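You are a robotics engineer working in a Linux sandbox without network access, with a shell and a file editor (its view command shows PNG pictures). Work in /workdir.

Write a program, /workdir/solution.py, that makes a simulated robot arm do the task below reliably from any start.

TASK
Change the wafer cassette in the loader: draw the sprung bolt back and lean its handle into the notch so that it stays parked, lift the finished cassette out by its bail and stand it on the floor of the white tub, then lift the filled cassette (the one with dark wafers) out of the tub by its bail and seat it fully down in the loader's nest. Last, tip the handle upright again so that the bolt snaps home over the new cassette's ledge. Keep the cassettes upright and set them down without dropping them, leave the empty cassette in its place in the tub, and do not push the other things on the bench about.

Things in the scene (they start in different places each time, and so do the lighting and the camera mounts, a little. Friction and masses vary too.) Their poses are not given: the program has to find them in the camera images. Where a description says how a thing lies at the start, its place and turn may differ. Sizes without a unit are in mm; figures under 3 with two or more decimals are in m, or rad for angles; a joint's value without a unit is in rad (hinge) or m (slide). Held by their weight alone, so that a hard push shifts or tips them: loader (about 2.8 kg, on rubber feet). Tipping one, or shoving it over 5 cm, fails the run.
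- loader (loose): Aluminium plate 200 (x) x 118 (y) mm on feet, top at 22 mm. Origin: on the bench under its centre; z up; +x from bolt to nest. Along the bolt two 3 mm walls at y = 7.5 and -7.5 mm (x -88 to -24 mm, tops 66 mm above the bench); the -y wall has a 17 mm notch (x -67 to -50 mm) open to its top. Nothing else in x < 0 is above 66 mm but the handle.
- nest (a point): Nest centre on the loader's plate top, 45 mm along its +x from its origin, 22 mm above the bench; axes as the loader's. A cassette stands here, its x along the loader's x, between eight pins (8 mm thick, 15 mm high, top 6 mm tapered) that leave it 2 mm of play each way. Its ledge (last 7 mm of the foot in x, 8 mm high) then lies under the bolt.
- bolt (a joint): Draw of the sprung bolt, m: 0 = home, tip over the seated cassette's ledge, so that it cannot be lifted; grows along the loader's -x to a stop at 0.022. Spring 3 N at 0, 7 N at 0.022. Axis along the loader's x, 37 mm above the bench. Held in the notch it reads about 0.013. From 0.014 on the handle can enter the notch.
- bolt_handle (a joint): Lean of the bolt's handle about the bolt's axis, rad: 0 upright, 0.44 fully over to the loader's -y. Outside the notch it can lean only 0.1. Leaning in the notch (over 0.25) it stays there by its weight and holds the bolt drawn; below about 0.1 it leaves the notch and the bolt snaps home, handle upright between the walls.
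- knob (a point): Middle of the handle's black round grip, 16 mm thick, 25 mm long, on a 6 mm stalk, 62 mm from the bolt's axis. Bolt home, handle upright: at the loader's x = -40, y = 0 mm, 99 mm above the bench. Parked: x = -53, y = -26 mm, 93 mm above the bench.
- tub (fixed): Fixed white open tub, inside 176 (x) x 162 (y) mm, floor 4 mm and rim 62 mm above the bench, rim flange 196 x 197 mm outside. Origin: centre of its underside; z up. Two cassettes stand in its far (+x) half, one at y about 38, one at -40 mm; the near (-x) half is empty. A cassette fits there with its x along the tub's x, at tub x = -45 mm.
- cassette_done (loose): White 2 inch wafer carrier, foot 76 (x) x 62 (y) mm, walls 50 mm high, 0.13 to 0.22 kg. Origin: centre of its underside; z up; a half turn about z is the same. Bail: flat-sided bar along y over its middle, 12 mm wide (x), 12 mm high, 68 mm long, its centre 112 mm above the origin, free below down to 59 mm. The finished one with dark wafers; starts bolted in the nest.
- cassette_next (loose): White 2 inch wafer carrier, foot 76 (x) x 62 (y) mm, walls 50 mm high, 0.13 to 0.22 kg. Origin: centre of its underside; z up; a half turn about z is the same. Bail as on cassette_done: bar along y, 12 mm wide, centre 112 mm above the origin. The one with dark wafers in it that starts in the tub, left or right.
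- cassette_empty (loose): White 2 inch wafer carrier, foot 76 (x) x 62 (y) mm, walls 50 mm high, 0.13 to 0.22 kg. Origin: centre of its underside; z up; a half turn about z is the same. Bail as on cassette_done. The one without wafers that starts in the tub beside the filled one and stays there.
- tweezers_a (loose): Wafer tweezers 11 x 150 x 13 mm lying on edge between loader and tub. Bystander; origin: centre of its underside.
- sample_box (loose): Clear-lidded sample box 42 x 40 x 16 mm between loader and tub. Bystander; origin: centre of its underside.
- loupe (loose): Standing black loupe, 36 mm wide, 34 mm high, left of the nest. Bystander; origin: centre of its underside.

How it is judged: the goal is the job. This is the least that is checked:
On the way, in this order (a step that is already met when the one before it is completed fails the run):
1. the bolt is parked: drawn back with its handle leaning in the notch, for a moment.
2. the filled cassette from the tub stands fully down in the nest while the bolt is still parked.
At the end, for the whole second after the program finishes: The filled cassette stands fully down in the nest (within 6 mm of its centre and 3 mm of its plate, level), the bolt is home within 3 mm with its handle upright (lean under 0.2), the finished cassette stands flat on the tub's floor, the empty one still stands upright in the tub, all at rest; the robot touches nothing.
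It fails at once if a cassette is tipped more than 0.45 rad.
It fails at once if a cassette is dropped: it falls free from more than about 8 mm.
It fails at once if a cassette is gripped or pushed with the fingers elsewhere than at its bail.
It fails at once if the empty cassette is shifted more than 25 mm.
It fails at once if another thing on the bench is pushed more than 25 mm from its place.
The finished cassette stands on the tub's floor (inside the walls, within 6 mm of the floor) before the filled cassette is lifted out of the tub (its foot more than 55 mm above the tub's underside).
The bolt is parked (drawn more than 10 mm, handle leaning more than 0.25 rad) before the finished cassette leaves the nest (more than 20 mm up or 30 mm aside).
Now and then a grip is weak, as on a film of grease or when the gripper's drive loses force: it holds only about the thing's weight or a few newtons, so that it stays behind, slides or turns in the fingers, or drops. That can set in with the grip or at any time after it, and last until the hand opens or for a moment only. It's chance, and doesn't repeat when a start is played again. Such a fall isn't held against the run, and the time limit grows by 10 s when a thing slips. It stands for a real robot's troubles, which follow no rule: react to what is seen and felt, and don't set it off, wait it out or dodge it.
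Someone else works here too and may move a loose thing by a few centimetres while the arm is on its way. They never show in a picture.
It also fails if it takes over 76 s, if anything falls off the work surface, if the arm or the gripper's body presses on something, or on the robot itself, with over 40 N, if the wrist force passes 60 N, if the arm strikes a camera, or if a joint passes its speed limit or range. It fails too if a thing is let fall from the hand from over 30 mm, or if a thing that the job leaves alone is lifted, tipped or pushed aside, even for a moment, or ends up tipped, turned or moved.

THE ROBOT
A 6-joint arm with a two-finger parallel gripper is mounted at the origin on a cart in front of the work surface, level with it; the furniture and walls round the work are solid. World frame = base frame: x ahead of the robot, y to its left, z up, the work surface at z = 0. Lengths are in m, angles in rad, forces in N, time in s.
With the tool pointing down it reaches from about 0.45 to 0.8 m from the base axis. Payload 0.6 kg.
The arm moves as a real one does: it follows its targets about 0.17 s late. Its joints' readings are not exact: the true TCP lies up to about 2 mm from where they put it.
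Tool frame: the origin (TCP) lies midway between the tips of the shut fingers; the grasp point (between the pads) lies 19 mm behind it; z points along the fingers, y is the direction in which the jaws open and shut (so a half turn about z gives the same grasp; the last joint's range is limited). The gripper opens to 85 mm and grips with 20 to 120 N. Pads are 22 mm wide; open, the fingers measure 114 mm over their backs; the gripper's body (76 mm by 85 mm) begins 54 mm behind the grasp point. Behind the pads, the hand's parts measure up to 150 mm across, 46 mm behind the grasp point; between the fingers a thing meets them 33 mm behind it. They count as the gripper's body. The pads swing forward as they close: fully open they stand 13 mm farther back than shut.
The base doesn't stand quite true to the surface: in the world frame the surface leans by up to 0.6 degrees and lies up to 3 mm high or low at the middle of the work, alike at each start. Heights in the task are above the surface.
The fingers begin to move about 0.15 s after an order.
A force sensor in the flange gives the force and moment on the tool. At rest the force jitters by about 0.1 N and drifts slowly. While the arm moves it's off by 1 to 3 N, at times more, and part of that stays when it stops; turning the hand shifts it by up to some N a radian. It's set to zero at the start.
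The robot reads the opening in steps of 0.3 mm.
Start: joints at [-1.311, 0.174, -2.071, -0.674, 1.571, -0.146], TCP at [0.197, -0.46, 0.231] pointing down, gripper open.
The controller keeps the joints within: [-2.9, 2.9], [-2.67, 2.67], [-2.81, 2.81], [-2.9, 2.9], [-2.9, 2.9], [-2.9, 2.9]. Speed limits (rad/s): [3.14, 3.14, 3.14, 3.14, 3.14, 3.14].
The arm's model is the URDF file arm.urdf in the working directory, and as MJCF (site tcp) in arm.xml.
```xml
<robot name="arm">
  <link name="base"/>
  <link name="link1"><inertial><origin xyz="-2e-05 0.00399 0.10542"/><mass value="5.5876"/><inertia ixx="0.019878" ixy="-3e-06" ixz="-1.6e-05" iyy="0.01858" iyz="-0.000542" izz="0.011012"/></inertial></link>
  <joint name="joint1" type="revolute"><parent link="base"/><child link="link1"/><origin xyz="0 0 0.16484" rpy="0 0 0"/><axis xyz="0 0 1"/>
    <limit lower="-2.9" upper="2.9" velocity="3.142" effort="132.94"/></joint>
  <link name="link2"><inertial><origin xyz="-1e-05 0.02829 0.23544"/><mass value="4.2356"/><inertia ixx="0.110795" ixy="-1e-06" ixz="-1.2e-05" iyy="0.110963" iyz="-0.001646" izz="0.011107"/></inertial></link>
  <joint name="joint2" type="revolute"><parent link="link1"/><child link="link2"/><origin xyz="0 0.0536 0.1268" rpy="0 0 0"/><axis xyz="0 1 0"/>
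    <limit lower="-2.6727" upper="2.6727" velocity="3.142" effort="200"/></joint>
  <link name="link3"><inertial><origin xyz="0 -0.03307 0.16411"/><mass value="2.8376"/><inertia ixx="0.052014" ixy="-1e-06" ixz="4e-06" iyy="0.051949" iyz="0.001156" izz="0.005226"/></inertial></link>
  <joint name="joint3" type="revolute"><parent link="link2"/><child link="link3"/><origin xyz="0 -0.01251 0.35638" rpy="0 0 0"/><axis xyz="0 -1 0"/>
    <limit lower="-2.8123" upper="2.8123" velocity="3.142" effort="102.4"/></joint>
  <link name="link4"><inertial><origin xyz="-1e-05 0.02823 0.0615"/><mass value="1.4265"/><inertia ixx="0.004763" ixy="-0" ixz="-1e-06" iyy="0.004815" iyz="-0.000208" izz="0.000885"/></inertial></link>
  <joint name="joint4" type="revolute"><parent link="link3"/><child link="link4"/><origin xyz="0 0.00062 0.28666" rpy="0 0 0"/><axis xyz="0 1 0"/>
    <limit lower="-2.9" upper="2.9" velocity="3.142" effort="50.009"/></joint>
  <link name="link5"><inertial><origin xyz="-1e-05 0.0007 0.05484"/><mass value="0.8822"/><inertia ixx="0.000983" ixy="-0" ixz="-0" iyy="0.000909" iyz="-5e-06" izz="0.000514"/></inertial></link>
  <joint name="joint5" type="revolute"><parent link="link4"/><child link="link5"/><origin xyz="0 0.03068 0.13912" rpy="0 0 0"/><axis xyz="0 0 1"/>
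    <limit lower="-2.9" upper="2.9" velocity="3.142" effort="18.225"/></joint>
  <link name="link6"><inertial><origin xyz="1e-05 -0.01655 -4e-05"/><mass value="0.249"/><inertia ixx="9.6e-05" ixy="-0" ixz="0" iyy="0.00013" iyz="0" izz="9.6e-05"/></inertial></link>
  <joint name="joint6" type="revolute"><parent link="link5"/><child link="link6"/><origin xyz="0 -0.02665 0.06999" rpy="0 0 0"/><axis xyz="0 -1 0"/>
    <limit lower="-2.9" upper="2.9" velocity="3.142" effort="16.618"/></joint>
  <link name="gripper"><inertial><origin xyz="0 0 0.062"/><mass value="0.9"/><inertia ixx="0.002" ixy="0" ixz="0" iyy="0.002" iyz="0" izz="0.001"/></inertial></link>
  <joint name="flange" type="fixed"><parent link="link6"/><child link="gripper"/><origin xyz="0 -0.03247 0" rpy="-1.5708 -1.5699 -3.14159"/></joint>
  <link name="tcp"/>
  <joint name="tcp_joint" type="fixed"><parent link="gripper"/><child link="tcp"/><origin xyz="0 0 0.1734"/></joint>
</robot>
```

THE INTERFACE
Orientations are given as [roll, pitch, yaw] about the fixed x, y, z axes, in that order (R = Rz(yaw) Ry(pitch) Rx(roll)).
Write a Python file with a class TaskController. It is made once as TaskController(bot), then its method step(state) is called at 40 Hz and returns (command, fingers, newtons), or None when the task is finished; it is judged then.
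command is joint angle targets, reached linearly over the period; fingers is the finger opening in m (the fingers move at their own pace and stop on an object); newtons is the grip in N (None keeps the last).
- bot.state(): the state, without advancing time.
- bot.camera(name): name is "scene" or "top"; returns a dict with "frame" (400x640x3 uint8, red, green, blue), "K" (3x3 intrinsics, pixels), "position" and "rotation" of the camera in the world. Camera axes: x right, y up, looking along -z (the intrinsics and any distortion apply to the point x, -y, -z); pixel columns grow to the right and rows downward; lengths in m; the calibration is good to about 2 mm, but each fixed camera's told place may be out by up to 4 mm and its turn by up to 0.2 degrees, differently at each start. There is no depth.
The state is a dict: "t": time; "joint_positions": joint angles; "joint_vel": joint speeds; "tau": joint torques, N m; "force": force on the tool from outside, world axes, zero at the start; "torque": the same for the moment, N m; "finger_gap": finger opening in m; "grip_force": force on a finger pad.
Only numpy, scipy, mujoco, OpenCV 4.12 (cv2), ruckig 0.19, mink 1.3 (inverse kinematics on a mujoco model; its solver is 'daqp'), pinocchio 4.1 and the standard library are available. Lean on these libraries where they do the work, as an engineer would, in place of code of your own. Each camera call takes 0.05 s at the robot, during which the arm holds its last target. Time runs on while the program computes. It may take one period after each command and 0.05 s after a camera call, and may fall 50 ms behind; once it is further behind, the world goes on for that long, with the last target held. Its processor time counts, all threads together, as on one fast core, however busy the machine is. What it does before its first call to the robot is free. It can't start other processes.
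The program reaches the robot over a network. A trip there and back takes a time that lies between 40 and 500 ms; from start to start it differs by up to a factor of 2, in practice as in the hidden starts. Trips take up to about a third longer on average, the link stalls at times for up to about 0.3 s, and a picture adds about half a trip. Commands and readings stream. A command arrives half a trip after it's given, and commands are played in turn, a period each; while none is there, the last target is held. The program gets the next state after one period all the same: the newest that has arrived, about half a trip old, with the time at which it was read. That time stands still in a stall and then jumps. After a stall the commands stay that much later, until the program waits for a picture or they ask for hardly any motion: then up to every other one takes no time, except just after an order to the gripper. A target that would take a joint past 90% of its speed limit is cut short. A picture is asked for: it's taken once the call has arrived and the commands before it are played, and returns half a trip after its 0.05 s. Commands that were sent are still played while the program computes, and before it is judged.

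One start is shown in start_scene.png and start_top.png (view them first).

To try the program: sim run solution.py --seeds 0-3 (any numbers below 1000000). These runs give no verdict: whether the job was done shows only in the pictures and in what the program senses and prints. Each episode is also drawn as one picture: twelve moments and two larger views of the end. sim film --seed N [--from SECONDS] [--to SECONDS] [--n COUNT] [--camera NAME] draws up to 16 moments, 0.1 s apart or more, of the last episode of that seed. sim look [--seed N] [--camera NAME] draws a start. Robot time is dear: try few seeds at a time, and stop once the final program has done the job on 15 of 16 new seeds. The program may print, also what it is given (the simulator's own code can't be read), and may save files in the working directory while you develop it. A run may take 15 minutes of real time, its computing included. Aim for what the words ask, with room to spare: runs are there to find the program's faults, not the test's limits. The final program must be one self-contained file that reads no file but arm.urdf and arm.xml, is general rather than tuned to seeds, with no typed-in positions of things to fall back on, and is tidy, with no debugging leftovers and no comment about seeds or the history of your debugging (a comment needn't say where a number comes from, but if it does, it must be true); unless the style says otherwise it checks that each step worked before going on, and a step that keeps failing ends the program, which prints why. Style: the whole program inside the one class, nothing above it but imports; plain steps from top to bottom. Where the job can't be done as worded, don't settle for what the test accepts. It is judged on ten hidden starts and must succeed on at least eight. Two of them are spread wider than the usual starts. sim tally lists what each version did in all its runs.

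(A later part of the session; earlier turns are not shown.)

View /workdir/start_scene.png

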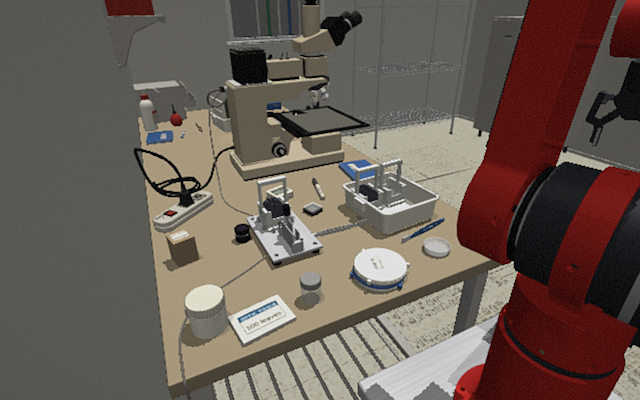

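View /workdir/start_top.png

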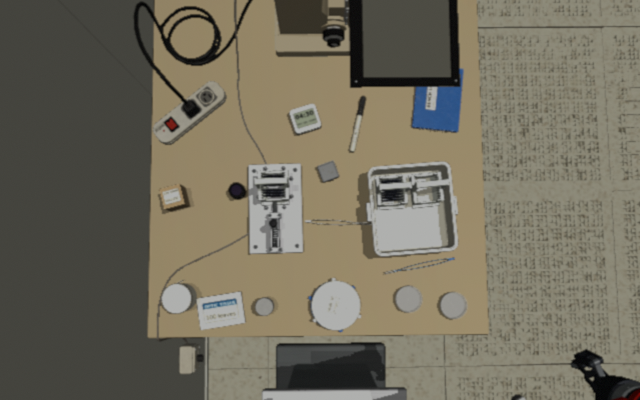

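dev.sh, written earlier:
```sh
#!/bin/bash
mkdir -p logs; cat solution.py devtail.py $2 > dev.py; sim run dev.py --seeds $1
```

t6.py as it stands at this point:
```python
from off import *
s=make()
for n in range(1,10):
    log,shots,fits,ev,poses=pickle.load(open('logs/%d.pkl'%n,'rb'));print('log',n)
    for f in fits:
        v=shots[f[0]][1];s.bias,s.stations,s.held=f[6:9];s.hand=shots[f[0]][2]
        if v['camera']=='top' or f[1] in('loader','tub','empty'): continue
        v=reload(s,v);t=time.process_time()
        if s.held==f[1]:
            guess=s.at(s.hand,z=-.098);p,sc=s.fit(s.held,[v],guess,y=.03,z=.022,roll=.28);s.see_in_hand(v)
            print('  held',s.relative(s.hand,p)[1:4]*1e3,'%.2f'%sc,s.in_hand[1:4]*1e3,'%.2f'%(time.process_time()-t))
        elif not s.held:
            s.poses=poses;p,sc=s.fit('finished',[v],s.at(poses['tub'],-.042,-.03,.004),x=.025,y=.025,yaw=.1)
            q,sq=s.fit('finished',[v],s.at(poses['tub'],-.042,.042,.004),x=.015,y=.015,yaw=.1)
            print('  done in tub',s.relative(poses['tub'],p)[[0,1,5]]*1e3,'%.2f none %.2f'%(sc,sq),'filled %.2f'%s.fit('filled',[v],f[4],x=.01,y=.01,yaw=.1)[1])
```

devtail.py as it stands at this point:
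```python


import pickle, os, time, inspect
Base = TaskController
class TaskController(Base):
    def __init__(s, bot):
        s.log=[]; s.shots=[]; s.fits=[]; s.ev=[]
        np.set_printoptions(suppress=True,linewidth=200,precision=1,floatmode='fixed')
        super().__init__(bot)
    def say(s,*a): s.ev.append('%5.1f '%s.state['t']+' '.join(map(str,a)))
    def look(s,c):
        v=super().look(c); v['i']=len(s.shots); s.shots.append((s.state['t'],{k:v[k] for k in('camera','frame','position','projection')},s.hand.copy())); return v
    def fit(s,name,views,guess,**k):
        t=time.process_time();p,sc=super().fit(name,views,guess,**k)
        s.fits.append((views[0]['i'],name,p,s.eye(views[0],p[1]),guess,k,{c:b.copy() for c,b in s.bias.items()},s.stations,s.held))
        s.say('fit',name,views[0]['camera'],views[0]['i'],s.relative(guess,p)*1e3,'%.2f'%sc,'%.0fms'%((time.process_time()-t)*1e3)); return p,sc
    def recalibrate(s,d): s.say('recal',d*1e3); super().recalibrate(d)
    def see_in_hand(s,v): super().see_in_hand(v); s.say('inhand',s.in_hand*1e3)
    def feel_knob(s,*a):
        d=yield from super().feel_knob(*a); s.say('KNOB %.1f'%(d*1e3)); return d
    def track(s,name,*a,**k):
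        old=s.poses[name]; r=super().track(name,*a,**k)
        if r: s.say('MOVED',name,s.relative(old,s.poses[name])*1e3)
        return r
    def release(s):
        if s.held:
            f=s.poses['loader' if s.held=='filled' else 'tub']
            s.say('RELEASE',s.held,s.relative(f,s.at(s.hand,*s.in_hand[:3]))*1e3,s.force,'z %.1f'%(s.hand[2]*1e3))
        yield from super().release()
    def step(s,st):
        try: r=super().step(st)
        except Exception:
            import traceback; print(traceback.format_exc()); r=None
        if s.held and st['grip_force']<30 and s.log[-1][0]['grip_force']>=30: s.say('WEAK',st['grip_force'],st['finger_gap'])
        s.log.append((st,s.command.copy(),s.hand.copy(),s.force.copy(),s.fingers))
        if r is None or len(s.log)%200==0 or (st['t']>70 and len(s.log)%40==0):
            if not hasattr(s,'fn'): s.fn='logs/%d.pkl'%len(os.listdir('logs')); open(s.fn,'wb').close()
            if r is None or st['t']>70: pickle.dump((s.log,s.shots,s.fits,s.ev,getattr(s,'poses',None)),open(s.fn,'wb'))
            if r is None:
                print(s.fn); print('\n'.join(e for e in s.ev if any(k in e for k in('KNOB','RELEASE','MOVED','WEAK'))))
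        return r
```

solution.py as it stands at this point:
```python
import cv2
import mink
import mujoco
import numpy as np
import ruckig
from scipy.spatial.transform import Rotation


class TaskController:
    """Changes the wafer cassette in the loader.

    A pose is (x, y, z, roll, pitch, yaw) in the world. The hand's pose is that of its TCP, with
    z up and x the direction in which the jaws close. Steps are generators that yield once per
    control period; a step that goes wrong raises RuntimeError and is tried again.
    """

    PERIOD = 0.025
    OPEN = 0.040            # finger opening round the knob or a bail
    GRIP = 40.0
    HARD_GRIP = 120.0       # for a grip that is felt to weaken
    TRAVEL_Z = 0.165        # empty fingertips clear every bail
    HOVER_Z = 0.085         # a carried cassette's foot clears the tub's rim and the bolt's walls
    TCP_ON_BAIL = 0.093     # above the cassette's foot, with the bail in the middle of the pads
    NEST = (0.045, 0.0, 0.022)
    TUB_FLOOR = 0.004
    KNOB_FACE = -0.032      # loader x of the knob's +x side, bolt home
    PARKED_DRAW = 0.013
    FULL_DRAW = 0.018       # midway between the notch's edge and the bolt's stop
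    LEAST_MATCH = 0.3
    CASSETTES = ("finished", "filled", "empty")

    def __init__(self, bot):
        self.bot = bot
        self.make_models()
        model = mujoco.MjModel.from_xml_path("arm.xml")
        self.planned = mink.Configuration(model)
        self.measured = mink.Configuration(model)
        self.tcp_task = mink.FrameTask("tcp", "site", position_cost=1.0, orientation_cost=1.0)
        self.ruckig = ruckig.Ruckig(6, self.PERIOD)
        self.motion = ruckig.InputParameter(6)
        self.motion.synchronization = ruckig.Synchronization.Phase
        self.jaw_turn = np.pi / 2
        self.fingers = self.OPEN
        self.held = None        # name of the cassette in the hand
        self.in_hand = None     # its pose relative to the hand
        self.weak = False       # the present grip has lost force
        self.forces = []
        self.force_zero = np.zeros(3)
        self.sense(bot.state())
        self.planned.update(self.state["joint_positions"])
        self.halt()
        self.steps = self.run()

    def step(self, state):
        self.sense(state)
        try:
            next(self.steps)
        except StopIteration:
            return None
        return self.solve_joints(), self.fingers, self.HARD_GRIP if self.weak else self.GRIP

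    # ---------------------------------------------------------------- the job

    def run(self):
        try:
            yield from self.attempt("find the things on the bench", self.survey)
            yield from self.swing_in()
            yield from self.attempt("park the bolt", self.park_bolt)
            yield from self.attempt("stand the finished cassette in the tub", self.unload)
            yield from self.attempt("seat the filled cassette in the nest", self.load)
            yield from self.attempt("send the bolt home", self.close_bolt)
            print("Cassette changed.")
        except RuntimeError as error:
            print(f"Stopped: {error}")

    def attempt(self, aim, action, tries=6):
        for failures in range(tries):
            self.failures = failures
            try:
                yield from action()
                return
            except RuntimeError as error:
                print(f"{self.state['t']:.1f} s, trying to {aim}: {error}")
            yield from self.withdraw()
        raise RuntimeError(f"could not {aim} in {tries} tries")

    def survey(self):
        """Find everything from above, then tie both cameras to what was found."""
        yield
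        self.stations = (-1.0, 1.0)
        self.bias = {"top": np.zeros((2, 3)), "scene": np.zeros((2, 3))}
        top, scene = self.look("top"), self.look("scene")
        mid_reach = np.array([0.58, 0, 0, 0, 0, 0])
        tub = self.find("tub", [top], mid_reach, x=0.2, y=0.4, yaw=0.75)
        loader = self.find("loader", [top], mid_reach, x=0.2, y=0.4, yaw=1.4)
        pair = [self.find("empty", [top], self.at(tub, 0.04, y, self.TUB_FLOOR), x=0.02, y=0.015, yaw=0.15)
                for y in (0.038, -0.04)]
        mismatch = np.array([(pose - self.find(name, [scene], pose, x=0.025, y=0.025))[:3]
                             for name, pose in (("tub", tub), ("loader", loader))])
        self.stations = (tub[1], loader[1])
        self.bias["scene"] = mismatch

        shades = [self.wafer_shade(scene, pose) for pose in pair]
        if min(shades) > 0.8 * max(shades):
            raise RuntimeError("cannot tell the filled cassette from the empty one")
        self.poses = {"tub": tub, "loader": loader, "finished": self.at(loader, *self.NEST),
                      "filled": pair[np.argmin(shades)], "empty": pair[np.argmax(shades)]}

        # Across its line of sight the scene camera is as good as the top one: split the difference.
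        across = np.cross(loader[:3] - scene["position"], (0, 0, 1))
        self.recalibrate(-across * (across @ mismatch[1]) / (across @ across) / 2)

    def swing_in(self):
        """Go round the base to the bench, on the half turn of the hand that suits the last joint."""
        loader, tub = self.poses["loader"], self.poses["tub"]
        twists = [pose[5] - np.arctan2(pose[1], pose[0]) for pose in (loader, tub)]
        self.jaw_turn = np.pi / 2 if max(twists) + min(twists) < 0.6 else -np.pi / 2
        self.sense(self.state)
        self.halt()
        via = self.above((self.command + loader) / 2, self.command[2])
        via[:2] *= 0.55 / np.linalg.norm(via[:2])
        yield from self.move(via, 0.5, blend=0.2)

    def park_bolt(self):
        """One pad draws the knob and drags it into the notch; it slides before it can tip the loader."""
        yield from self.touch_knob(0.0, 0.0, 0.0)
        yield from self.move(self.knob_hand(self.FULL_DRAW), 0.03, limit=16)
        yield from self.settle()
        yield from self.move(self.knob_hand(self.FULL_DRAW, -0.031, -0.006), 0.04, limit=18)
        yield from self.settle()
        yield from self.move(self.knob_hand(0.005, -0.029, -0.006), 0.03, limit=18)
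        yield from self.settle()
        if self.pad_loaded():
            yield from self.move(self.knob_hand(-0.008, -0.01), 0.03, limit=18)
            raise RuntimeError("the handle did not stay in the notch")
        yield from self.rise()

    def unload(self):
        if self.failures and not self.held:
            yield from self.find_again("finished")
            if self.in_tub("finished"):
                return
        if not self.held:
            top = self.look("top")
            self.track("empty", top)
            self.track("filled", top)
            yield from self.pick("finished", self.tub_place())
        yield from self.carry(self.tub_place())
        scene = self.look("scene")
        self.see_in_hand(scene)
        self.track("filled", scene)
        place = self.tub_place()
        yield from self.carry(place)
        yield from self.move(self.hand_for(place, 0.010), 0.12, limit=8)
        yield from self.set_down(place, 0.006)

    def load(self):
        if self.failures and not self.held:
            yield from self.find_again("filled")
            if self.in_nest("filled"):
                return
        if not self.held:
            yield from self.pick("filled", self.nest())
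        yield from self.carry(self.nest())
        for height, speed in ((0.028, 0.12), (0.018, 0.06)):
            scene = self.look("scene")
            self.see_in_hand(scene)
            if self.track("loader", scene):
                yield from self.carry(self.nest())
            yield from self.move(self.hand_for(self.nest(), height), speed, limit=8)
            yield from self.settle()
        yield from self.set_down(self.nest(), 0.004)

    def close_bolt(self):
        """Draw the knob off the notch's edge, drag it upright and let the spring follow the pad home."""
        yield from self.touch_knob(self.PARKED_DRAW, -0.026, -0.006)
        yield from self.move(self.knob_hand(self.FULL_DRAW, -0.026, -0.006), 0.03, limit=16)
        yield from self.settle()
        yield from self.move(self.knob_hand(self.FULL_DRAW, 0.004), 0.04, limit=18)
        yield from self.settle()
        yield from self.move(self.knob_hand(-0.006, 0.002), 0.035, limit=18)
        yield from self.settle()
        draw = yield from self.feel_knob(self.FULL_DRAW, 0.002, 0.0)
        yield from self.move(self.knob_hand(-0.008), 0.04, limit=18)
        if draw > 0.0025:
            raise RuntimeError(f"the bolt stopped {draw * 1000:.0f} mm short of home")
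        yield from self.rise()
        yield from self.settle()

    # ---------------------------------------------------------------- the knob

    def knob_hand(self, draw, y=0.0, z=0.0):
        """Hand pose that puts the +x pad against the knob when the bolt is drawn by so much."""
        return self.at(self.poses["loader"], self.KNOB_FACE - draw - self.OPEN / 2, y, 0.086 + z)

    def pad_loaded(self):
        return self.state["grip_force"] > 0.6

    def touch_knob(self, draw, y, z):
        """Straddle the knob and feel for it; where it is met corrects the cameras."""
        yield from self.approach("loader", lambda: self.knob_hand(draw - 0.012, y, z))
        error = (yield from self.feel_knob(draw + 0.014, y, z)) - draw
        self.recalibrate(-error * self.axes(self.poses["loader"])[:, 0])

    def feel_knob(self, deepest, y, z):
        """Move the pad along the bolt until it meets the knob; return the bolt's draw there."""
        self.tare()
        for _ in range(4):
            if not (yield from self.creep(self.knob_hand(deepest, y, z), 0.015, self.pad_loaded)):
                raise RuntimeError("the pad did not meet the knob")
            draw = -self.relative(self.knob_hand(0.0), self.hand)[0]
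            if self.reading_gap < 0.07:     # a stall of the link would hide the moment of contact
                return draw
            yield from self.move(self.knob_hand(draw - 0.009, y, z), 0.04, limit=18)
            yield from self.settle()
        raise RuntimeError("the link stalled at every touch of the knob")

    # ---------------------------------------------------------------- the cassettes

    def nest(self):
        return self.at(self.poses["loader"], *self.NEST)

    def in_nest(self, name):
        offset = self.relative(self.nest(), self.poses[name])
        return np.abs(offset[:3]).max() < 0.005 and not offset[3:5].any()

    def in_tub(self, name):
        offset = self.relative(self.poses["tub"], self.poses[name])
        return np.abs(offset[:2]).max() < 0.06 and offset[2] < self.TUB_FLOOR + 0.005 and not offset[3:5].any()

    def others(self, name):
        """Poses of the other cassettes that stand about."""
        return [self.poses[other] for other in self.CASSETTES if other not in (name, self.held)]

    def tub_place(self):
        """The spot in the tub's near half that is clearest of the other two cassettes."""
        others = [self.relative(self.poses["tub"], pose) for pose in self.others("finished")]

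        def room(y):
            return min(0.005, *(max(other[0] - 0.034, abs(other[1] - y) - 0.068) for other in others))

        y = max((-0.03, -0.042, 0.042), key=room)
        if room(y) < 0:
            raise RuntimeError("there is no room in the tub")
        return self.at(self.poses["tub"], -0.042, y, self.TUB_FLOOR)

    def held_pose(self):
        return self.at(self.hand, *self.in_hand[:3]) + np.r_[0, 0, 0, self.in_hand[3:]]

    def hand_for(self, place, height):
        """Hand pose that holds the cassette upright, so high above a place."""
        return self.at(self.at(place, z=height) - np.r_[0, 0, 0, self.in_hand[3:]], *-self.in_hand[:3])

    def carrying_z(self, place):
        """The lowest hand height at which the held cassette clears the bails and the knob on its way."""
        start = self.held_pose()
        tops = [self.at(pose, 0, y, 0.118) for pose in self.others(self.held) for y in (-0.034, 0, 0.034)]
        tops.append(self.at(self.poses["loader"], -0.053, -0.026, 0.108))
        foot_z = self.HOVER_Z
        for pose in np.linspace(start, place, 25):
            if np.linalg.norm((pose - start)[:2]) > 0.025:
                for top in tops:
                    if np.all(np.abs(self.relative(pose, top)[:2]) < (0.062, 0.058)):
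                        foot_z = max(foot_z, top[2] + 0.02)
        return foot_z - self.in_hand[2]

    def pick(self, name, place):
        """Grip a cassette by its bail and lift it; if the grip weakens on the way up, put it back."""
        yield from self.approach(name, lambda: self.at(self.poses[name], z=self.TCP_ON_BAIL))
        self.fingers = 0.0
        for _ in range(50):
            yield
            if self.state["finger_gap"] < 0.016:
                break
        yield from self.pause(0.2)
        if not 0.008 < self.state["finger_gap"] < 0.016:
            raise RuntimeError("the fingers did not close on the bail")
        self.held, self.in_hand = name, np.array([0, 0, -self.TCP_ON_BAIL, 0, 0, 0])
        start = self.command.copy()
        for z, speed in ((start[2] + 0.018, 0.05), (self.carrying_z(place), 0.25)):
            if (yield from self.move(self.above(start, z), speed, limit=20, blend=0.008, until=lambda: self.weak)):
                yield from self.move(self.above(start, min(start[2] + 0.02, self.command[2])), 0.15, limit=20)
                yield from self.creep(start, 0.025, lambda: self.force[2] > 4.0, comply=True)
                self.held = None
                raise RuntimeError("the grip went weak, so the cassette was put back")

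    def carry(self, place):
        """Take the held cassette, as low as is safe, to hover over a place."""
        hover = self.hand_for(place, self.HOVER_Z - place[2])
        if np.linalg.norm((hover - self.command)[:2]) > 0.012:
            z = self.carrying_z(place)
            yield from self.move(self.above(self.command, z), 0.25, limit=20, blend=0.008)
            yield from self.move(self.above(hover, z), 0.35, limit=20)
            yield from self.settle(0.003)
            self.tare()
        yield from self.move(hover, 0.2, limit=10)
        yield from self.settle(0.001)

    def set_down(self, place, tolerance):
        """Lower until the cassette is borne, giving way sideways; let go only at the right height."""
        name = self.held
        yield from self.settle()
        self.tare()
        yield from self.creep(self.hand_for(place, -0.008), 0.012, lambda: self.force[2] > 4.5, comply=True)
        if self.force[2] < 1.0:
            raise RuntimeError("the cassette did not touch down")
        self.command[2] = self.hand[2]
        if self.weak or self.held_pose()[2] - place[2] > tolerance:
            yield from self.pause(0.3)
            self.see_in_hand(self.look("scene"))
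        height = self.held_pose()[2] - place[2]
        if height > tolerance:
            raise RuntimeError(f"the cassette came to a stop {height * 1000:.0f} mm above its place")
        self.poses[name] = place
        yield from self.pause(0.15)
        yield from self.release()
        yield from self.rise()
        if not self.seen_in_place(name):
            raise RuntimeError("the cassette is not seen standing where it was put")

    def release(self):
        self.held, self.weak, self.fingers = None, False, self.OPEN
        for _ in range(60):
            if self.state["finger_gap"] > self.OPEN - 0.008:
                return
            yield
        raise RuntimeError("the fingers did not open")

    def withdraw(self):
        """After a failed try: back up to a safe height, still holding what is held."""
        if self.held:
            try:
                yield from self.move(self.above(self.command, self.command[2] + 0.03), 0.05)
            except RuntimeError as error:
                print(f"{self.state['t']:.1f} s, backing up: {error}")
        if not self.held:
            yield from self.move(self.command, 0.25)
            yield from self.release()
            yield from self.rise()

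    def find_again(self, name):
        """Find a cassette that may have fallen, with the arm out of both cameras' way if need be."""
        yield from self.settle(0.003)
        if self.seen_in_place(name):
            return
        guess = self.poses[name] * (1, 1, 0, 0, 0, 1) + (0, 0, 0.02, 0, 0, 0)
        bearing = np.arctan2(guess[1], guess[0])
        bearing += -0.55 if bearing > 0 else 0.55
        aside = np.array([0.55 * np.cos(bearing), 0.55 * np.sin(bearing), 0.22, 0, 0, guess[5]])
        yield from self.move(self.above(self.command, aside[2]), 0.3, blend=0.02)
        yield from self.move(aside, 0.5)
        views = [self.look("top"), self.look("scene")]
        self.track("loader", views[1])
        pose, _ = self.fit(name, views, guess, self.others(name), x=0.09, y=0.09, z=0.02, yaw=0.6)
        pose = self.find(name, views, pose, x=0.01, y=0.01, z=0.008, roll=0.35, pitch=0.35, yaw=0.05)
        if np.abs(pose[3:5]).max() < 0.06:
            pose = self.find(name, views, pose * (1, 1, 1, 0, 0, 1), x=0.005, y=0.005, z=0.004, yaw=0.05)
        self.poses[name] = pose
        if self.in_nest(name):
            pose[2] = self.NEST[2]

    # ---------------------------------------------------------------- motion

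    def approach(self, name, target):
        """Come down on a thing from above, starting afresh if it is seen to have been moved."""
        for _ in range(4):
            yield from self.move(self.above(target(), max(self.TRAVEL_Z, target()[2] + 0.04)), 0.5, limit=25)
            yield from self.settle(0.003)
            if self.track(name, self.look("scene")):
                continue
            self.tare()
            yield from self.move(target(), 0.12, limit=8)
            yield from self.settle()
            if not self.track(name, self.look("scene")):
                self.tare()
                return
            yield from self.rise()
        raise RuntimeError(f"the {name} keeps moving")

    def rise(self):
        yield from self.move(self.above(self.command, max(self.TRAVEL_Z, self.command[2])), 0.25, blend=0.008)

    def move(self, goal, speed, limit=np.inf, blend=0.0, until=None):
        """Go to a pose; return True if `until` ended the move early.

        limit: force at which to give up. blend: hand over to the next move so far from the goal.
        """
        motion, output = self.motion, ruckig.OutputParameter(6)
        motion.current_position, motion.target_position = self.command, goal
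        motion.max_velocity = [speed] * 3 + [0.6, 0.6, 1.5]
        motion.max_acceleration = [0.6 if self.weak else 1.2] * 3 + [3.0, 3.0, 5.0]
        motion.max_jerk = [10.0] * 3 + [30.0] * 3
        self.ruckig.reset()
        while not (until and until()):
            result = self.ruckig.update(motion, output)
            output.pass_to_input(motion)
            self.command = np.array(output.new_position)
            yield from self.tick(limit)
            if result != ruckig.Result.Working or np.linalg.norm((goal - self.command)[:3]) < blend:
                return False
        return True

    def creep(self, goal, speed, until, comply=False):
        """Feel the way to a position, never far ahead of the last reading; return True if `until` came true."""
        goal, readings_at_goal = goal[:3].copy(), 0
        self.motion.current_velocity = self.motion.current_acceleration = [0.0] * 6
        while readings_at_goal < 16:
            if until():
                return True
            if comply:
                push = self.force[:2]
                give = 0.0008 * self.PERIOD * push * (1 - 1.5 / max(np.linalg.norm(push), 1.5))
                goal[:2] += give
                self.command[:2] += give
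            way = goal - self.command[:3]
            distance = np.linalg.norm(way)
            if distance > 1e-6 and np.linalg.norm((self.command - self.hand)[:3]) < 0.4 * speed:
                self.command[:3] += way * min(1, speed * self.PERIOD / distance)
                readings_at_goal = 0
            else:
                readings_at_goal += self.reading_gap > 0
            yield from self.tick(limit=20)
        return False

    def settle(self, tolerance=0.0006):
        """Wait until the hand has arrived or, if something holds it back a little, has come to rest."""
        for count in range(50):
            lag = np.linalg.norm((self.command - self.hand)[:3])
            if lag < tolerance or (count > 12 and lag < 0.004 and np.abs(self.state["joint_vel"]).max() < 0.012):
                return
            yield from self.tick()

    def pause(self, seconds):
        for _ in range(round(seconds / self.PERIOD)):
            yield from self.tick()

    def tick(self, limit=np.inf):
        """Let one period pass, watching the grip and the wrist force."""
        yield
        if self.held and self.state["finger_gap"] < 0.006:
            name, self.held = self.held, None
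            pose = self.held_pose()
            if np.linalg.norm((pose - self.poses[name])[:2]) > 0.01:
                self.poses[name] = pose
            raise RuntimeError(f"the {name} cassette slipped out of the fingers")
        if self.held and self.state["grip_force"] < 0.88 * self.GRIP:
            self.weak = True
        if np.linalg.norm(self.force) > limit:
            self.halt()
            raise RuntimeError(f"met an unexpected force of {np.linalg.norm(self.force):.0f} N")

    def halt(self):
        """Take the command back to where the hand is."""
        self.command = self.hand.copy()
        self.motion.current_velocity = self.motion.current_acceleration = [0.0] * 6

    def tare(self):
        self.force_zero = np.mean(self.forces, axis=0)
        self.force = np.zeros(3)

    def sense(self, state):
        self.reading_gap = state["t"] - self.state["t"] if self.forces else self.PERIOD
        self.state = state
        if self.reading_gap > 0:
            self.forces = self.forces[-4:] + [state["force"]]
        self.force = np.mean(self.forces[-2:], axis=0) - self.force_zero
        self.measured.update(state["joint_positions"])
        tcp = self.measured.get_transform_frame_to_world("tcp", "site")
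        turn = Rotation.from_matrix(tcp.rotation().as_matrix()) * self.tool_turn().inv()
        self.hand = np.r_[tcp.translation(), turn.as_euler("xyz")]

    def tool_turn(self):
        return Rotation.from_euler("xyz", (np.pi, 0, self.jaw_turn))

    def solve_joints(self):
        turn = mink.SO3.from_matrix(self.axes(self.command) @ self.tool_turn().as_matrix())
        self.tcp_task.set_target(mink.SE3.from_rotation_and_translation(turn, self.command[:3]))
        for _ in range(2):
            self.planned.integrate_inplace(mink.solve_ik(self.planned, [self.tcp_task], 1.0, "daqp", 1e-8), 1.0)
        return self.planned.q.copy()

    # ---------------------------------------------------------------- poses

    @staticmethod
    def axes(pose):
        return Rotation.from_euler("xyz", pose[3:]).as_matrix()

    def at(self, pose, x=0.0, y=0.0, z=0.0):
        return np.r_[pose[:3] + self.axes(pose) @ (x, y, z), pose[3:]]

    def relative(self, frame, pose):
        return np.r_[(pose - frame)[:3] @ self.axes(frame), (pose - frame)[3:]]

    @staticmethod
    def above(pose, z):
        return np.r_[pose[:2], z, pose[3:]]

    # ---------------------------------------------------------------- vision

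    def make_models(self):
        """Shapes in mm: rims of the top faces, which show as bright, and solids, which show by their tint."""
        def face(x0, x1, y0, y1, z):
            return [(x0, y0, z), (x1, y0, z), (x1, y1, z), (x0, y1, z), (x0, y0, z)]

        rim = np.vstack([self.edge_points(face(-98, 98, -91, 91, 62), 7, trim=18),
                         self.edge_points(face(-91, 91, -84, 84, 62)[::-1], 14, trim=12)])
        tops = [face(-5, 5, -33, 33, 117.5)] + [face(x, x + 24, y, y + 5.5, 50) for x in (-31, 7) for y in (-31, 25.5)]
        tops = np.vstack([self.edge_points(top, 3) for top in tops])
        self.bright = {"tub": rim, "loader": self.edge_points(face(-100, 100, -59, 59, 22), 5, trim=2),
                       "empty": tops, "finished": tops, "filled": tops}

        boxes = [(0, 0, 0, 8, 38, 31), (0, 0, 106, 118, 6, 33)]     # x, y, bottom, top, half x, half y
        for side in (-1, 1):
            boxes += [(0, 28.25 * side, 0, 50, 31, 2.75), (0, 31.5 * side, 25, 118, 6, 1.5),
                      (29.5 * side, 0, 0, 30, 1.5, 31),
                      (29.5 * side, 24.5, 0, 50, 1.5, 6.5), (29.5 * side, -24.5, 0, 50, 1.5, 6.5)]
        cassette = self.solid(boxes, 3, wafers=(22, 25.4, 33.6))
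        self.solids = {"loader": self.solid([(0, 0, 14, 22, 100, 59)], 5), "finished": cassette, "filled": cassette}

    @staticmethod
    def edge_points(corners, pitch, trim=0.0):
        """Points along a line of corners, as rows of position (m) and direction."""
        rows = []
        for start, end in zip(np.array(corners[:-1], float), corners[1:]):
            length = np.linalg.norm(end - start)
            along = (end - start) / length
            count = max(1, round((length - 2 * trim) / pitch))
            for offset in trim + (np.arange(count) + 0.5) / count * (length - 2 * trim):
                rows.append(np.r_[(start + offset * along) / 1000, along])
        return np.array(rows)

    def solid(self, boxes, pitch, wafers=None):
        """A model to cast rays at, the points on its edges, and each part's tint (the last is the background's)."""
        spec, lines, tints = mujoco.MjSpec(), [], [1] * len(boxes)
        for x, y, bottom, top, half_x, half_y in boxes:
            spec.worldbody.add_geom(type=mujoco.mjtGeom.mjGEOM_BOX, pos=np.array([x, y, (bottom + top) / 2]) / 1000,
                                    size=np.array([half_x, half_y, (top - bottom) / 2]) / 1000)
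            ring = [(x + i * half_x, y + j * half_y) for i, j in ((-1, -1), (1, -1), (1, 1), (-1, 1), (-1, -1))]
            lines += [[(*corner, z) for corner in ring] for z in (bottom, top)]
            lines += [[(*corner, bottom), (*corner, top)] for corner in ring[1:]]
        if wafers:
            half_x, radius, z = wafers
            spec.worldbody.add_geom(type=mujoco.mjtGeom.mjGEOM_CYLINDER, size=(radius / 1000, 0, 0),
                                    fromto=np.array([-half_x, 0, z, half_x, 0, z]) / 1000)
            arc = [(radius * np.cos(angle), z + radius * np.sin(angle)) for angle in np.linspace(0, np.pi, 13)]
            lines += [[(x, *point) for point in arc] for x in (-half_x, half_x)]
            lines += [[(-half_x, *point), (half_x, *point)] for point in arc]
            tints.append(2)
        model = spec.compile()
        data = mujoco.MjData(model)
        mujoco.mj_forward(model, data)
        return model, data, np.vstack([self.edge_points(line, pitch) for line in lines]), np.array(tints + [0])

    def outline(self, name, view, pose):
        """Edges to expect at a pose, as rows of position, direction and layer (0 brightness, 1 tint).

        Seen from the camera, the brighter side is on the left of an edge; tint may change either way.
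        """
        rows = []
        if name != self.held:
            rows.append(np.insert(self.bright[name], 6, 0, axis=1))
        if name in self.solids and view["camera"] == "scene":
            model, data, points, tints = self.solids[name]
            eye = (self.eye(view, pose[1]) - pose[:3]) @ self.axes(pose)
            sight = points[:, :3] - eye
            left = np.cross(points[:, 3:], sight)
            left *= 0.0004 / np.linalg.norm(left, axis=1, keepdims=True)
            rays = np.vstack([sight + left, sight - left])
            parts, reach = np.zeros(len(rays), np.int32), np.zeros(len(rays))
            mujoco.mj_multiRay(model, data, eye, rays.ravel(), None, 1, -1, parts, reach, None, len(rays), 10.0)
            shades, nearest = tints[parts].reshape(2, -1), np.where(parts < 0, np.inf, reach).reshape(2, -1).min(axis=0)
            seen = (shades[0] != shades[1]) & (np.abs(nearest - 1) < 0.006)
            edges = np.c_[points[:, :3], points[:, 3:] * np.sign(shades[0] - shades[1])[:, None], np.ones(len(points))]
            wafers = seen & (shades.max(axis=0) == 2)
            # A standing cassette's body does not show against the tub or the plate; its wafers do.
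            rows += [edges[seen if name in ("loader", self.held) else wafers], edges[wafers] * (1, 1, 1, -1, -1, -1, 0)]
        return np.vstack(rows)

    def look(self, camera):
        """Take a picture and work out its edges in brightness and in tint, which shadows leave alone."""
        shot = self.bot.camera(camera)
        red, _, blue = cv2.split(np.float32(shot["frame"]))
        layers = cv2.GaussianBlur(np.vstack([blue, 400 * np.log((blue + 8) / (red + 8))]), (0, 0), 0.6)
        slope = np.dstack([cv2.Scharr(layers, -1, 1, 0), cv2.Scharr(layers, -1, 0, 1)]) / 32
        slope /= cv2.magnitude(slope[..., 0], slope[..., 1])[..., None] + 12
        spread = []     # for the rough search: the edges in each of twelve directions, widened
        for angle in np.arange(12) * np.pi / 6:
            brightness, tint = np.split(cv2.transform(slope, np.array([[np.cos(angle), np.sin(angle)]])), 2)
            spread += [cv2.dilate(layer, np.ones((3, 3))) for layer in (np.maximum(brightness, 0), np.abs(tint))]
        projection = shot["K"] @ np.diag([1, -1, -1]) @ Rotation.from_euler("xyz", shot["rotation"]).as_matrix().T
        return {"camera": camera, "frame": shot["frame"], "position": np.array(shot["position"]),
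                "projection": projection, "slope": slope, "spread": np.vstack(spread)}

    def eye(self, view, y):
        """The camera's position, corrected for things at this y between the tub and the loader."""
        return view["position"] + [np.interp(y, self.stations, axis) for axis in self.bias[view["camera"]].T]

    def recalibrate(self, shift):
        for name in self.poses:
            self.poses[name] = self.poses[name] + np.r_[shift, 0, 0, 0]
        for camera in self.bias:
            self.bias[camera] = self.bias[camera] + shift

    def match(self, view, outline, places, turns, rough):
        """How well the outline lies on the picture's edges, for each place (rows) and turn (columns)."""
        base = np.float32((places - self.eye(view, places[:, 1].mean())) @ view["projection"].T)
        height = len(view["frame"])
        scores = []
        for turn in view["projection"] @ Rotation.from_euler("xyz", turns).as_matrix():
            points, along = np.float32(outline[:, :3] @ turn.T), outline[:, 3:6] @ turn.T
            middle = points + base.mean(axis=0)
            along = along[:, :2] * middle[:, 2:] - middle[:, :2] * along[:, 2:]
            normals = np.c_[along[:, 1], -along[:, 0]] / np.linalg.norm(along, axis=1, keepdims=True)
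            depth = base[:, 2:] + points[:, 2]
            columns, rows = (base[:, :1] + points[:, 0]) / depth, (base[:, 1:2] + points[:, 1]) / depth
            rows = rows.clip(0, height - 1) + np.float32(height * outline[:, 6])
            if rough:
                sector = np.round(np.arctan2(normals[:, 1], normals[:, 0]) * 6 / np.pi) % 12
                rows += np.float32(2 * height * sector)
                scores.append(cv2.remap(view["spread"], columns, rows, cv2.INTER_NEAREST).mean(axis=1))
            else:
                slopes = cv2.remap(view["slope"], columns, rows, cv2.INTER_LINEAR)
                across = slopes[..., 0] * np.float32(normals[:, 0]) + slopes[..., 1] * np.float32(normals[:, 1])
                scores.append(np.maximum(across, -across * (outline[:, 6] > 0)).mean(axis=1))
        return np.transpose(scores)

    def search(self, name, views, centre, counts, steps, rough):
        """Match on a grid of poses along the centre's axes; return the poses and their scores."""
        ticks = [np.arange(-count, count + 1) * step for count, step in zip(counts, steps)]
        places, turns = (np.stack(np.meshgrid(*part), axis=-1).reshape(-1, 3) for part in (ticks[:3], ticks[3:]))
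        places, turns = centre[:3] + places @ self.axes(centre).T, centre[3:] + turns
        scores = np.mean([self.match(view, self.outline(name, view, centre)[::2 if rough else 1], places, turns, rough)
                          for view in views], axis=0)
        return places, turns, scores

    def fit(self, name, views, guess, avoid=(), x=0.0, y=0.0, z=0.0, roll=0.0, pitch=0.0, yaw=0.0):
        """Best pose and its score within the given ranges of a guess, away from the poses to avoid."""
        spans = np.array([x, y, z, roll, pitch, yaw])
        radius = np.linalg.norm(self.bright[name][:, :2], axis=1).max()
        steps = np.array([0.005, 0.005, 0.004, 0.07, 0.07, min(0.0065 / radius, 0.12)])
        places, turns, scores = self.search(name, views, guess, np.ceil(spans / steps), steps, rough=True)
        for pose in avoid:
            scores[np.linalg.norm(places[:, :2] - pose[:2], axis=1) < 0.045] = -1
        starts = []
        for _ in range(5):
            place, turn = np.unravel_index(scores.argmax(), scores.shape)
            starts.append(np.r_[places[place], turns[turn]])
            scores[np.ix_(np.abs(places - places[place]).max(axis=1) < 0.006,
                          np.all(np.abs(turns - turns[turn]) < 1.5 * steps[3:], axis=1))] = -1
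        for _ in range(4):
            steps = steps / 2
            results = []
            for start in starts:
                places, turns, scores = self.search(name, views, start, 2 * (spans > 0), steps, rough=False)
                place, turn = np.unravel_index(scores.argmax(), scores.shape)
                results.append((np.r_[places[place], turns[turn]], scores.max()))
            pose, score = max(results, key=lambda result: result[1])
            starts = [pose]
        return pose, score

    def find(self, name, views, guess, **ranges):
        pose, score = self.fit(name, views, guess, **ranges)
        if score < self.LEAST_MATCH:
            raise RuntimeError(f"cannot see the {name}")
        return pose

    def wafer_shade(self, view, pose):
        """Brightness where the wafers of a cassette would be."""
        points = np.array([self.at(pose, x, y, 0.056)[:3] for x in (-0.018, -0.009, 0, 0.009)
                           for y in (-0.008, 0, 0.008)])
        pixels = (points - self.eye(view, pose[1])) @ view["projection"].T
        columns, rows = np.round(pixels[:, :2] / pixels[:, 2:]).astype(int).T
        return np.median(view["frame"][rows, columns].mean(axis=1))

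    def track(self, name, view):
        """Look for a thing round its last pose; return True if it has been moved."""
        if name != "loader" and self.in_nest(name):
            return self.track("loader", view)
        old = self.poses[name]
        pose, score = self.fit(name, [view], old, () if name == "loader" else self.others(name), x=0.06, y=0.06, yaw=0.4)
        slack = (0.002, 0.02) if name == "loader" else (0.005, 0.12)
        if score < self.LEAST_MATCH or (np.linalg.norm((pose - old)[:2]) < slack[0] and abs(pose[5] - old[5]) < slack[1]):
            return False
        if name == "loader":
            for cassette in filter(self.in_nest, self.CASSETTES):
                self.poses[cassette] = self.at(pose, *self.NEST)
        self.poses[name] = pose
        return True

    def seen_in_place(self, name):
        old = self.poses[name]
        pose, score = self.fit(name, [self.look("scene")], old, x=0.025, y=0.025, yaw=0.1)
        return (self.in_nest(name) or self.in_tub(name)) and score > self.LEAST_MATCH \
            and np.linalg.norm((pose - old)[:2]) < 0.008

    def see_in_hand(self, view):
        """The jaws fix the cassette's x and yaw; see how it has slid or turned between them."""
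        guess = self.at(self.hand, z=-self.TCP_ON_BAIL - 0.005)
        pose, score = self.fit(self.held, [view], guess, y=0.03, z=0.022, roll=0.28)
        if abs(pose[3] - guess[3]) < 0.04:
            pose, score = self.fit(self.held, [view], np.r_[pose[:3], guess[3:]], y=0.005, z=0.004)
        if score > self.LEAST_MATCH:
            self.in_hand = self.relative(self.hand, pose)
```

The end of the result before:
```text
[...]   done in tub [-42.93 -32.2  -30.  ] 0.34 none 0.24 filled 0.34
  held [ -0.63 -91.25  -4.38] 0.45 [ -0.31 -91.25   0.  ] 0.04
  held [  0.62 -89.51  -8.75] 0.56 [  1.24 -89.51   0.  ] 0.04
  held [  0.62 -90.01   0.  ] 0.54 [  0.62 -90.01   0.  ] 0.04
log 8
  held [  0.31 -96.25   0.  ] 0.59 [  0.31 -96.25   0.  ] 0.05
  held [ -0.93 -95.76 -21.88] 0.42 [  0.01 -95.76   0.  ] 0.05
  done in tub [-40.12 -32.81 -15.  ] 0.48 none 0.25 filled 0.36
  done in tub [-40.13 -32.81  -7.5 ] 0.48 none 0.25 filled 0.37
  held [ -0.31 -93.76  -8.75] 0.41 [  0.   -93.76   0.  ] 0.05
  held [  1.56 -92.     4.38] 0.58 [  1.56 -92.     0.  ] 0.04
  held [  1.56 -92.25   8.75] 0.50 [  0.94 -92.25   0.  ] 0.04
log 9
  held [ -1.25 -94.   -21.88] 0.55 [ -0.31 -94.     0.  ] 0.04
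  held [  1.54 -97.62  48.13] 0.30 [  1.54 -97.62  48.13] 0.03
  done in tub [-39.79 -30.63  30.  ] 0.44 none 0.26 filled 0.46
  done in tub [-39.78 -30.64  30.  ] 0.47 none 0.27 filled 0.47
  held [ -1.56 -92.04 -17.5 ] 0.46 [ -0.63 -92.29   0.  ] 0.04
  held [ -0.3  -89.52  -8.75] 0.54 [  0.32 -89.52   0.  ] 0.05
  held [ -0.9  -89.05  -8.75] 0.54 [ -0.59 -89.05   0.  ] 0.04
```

```bash
cd /workdir; python - <<'E'
s=open('solution.py').read()
a=s[s.index("            wafers = seen &"):s.index("        return np.vstack(rows)\n\n    def look")]
s=s.replace(a,'''            # A standing cassette's body does not show against the tub or the plate; its wafers do.
            if name not in ("loader", self.held):
                seen &= shades.max(axis=0) == 2
            rows.append(edges[seen])
            if name != "loader":        # wafers and walls also tend to be darker than what is round them
                rows.append(edges[seen] * (1, 1, 1, -1, -1, -1, 0))
''')
a=s[s.index("        pose, score = self.fit(self.held, [view], guess, y=0.03"):s.index("        if score > self.LEAST_MATCH:\n            self.in_hand")]
s=s.replace(a,'''        pose, score = self.fit(self.held, [view], guess, y=0.02, z=0.022)
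        turned, turned_score = self.fit(self.held, [view], guess, y=0.03, z=0.022, roll=0.28)
        if turned_score > score + 0.015:
            pose, score = turned, turned_score
''')
s=s.replace("LEAST_MATCH = 0.3","LEAST_MATCH = 0.27")
open('solution.py','w').write(s)
t=open('t6.py').read()
t=t.replace("'%.2f'%sc,s.in_hand","'%.3f %.3f'%(sc,sc-s.fit(s.held,[v],guess,y=.02,z=.022)[1]),s.in_hand").replace("elif not s.held","elif 0")
open('t6.py','w').write(t)
E
python t6.py
```

```text
log 1
  held [ -0.   -94.     4.38] 0.371 0.000 [ -0.31 -94.     0.  ] 0.06
  held [ -1.39 -96.05   4.38] 0.423 0.000 [ -1.56 -96.     0.  ] 0.06
  held [ -1.08 -91.8   17.5 ] 0.386 0.001 [ -1.87 -91.75   0.  ] 0.07
  held [  0.3  -90.35   0.  ] 0.364 0.001 [  0.31 -90.5    0.  ] 0.07
  held [ -0.   -90.25   4.38] 0.372 0.000 [ -0.31 -90.25   0.  ] 0.06
log 2
  held [ -2.21 -96.51 -13.13] 0.394 0.003 [ -1.56 -96.75   0.  ] 0.07
  held [ -2.81 -99.25   0.  ] 0.492 0.000 [ -2.81 -99.25   0.  ] 0.07
  held [ -2.19 -94.5    8.75] 0.472 0.001 [ -2.81 -94.75   0.  ] 0.06
  held [ -1.26 -90.5   -8.75] 0.378 0.001 [ -0.63 -90.5    0.  ] 0.07
  held [  0.62 -90.99  26.25] 0.407 0.002 [ -0.62 -90.25   0.  ] 0.06
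log 3
  held [ -0.62 -94.25 -17.5 ] 0.428 0.004 [  0.   -94.25   0.  ] 0.06
  held [ -4.98 -97.5  -39.38] 0.521 0.025 [ -4.98 -97.5  -39.38] 0.06
  held [ -2.05 -91.95 -26.25] 0.482 0.004 [ -0.94 -92.     0.  ] 0.06
  held [ -0.31 -90.01 -13.13] 0.426 0.002 [  0.   -90.25   0.  ] 0.06
  held [ -1.56 -90.04 -21.88] 0.449 0.000 [ -0.63 -90.     0.  ] 0.06
log 4
  held [ -1.43 -95.72  -8.75] 0.375 0.001 [ -0.94 -95.75   0.  ] 0.06
  held [ -1.9  -97.44   8.75] 0.390 -0.000 [ -2.5 -97.5   0. ] 0.06
  held [ -0.88 -94.79  35.  ] 0.393 0.022 [ -0.88 -94.79  35.  ] 0.06
  held [ -0.32 -90.6   -8.75] 0.365 0.000 [  0.   -90.75   0.  ] 0.06
  held [ -0.93 -89.36 -21.87] 0.367 0.002 [  0.  -89.5   0. ] 0.07
log 5
  held [  0.94 -94.25   0.  ] 0.423 0.000 [  0.94 -94.25   0.  ] 0.06
  held [ -1.85 -97.53 -26.25] 0.399 0.003 [ -0.31 -97.25   0.  ] 0.06
  held [ -1.54 -93.54 -13.13] 0.381 0.002 [ -0.94 -93.5    0.  ] 0.06
  held [  0.94 -90.5    4.38] 0.417 0.000 [  0.63 -90.25   0.  ] 0.06
  held [  0.31 -90.25   8.75] 0.439 0.001 [  0.   -90.25   0.  ] 0.06
log 6
  held [ -1.25 -94.75 -26.25] 0.446 0.006 [ -0.   -94.75   0.  ] 0.06
  held [  2.47 -97.25  30.63] 0.410 0.018 [  2.47 -97.25  30.63] 0.06
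  held [  1.25 -94.04  13.13] 0.414 0.002 [  0.94 -93.5    0.  ] 0.06
  held [ -0.   -90.   -13.13] 0.442 0.004 [  0.62 -90.     0.  ] 0.06
  held [ -1.24 -90.5  -21.88] 0.488 0.006 [ -0.31 -90.5    0.  ] 0.06
log 7
  held [ -0.9  -94.52 -13.13] 0.369 0.004 [  0.  -94.5   0. ] 0.06
  held [-10.44 -99.22 -83.12] 0.472 0.096 [-10.44 -99.22 -83.12] 0.06
  held [ -0.63 -92.01  -8.75] 0.433 0.002 [ -0.31 -92.     0.  ] 0.06
  held [  1.85 -89.72  52.5 ] 0.350 -0.009 [  1.25 -89.5    0.  ] 0.06
  held [  0.64 -90.61  -4.38] 0.364 0.000 [  0.62 -90.5    0.  ] 0.06
log 8
  held [ -0.   -96.    -4.38] 0.444 0.000 [ -0. -96.   0.] 0.06
  held [  0.13 -96.36  -4.38] 0.436 0.000 [  0.31 -96.25   0.  ] 0.07
  held [ -0. -94.   0.] 0.409 0.000 [ -0. -94.   0.] 0.07
  held [  1.56 -91.8    4.38] 0.434 0.001 [  1.25 -91.75   0.  ] 0.06
  held [  0.94 -93.25   0.  ] 0.419 0.000 [  0.94 -93.25   0.  ] 0.06
log 9
  held [ -0.31 -94.25  -4.38] 0.400 0.000 [  0.   -94.25   0.  ] 0.06
  held [ -1.78 -97.21 -17.5 ] 0.378 0.004 [ -0.94 -97.25   0.  ] 0.06
  held [ -0.94 -92.26 -13.13] 0.429 0.003 [  0.   -92.25   0.  ] 0.06
  held [  0.31 -89.75   0.  ] 0.388 0.000 [  0.31 -89.75   0.  ] 0.06
  held [ -0.62 -89.25   0.  ] 0.411 0.000 [ -0.62 -89.25   0.  ] 0.07
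```

```bash
cd /workdir; sed -i 's/score + 0.015:/score + 0.03:/' solution.py; python - <<'E'
s=open('devtail.py').read()
s=s.replace("def fit(s,name,views,guess,**k):","def fit(s,name,views,guess,*a,**k):").replace("super().fit(name,views,guess,**k)","super().fit(name,views,guess,*a,**k)")
s=s.replace("st['grip_force']<30 and s.log[-1][0]['grip_force']>=30","st['grip_force']<35 and s.log[-1][0]['grip_force']>=35")
s=s.replace("s.at(s.hand,*s.in_hand[:3]))*1e3,s.force","s.held_pose())*1e3,s.force,s.weak,s.state['grip_force'],s.in_hand[1:4]*1e3")
s=s.replace("'MOVED','WEAK'","'MOVED','WEAK','FOUND'")
s=s.replace("    def release(s):","""    def find_again(s,name):
        yield from super().find_again(name); s.say('FOUND',name,s.poses[name]*1e3,s.in_nest(name),s.in_tub(name))
    def release(s):""")
open('devtail.py','w').write(s)
E
./dev.sh 22-29 | grep -v drawn
```

```text
seed 22: ran (51.73 s, 0.56 s of it while the program computed)
  peaks (forces smoothed over 0.04 s; joint_speed as a share of its limit): {'wrist_N': 10.75, 'joint_speed': 0.41}
  printed:
    15.9 s, trying to stand the finished cassette in the tub: the grip went weak, so the cassette was put back
    Cassette changed.
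    logs/13.pkl
      8.1 KNOB -0.5
     15.0 WEAK 30.718506574630737 0.011248
     17.1 FOUND finished [610.9 188.1  22.0   0.0   0.0 638.5] True False
     27.5 RELEASE finished [-38.9 -31.8   3.7  -4.7  -7.8   0.1] [-2.5  1.7 11.8] False 44.562068581581116 [  1.6 -97.5   0.0] z 101.2
     40.2 RELEASE filled [47.5 -1.1 19.2 -3.2 -6.5  0.2] [-2.4 -0.9 10.0] False 44.37837481498718 [ -0.0 -91.2   0.0] z 110.4
     45.3 KNOB 12.7
     48.8 KNOB 0.3
seed 23: ran (53.54 s, 0.51 s of it while the program computed)
  peaks (forces smoothed over 0.04 s; joint_speed as a share of its limit): {'wrist_N': 11.6, 'joint_speed': 0.36}
  printed:
    24.1 s, trying to seat the filled cassette in the nest: the grip went weak, so the cassette was put back
    28.6 s, trying to seat the filled cassette in the nest: the grip went weak, so the cassette was put back
    Cassette changed.
    logs/12.pkl
      6.0 KNOB 3.2
     19.0 RELEASE finished [-39.5 -31.5   2.7  -4.1  -6.4   0.1] [-3.0  1.8 10.9] False 43.52383375167847 [ -4.1 -98.5   0.0] z 101.2
     23.1 WEAK 29.39399152994156 0.011543999999999999
     25.2 FOUND filled [ 632.5 -249.6    4.0    0.0    0.0   -3.7] False True
     27.9 WEAK 29.569168388843536 0.011543999999999999
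     29.7 FOUND filled [ 632.5 -249.6    4.0    0.0    0.0   -3.7] False True
     30.2 MOVED filled [  -0.1    3.1    0.0    0.0    0.0 -510.0]
     31.2 MOVED filled [  2.3  -6.7   0.0   0.0   0.0 517.5]
     42.5 RELEASE filled [47.4  1.9 22.0  5.0 -6.3  0.1] [-2.5  0.1 11.2] False 44.78378713130951 [  3.1 -88.5   0.0] z 110.5
     47.2 KNOB 12.7
     50.6 KNOB 0.3
seed 24: ran (47.5 s, 0.53 s of it while the program computed)
  peaks (forces smoothed over 0.04 s; joint_speed as a share of its limit): {'wrist_N': 9.75, 'joint_speed': 0.29}
  printed:
    Cassette changed.
    logs/11.pkl
      6.0 KNOB -2.6
     18.7 RELEASE finished [-38.6 -30.8   3.1  -1.9  -8.6  -0.0] [-1.9  1.5 11.8] False 43.873273730278015 [  1.2 -97.5   0.0] z 100.6
     22.2 MOVED filled [   1.2   -0.4    0.0    0.0    0.0 -120.0]
     24.8 MOVED filled [ -0.6   1.8   0.0   0.0   0.0 255.0]
     36.0 RELEASE filled [48.1  0.5 20.8  1.2 -8.0  0.0] [-2.0 -0.5 10.6] False 45.019690990448 [ -1.6 -90.2   0.0] z 111.0
     40.8 KNOB 12.7
     44.5 KNOB 0.4
seed 25: ran (39.87 s, 0.47 s of it while the program computed)
  peaks (forces smoothed over 0.04 s; joint_speed as a share of its limit): {'wrist_N': 10.19, 'joint_speed': 0.32}
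  printed:
    Cassette changed.
    logs/10.pkl
      5.7 KNOB -1.9
     18.2 RELEASE finished [-38.6 -31.0   4.0  -2.7  -8.5   0.1] [-1.7  1.3 11.3] False 43.79066705703735 [  0.9 -96.5   0.0] z 100.5
     28.8 RELEASE filled [47.8  1.5 19.6  3.7 -7.4  0.1] [-1.4 -0.5 10.5] False 43.28241527080536 [ -0.6 -92.5   0.0] z 112.1
     33.5 KNOB 12.9
     37.0 KNOB 0.1
seed 26: ran (43.23 s, 0.57 s of it while the program computed)
  peaks (forces smoothed over 0.04 s; joint_speed as a share of its limit): {'wrist_N': 10.27, 'joint_speed': 0.42}
  printed:
    Cassette changed.
    logs/14.pkl
      5.7 KNOB 0.4
     19.6 RELEASE finished [-39.0 -31.7   1.4  -4.5  -7.5   0.2] [-2.4  1.5 11.6] False 43.3311653137207 [  -3.1 -100.7    0.0] z 102.2
     32.3 RELEASE filled [47.7 -0.8 19.3 -2.6 -7.0  0.4] [-3.6  0.7 10.4] False 44.81293559074402 [  0.9 -90.3   0.0] z 109.6
     37.1 KNOB 12.8
     40.4 KNOB 0.4
seed 27: ran (46.48 s, 1.27 s of it while the program computed)
  peaks (forces smoothed over 0.04 s; joint_speed as a share of its limit): {'wrist_N': 11.41, 'joint_speed': 0.43}
  printed:
    20.3 s, trying to stand the finished cassette in the tub: the cassette is not seen standing where it was put
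    Cassette changed.
    logs/15.pkl
      5.8 KNOB 2.4
     19.4 RELEASE finished [-39.5 -32.2   4.5  -5.6  -6.2   0.1] [-2.1  1.2 11.1] False 43.6249566078186 [  3.8 -97.5   0.0] z 102.0
     22.6 FOUND finished [ 531.9 -238.1    4.5    0.0    0.0  202.9] False True
     35.4 RELEASE filled [48.0 -1.1 19.9 -3.1 -7.9  0.1] [-2.3 -0.6 10.6] False 44.8268848657608 [ -0.9 -90.0   0.0] z 109.9
     40.3 KNOB 12.8
     43.6 KNOB 0.3
seed 28: ran (41.6 s, 0.47 s of it while the program computed)
  peaks (forces smoothed over 0.04 s; joint_speed as a share of its limit): {'wrist_N': 10.2, 'joint_speed': 0.29}
  printed:
    Cassette changed.
    logs/16.pkl
      6.2 KNOB 0.6
     19.8 RELEASE finished [-39.4 -32.1   3.2  -5.4  -6.6   0.1] [-2.9  1.6 11.6] False 43.9613538980484 [  0.6 -97.7   0.0] z 101.0
     30.3 RELEASE filled [48.2  0.1 19.7  0.1 -8.4  0.1] [-2.7 -0.3 11.2] False 44.92347300052643 [ -0.6 -92.0   0.0] z 111.7
     35.1 KNOB 12.7
     38.7 KNOB 0.3
seed 29: ran (41.57 s, 0.43 s of it while the program computed)
  peaks (forces smoothed over 0.04 s; joint_speed as a share of its limit): {'wrist_N': 11.89, 'joint_speed': 0.32}
  printed:
    19.5 s, trying to stand the finished cassette in the tub: the cassette is not seen standing where it was put
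    Cassette changed.
    logs/17.pkl
      5.9 KNOB -2.1
     18.6 RELEASE finished [-39.0 -31.6   5.1  -4.2  -7.7   0.1] [-3.1  2.0 12.5] False 44.13623929023743 [  1.6 -95.7   0.0] z 100.9
     20.0 FOUND finished [ 471.4 -227.5    4.0    0.0    0.0  -71.0] False True
     30.1 RELEASE filled [48.1  1.5 21.1  3.9 -8.2 -0.0] [-3.2 -0.4 12.7] False 45.03687143325806 [ -0.9 -90.5   0.0] z 111.6
     35.1 KNOB 12.9
     38.6 KNOB 0.1
8 run
```

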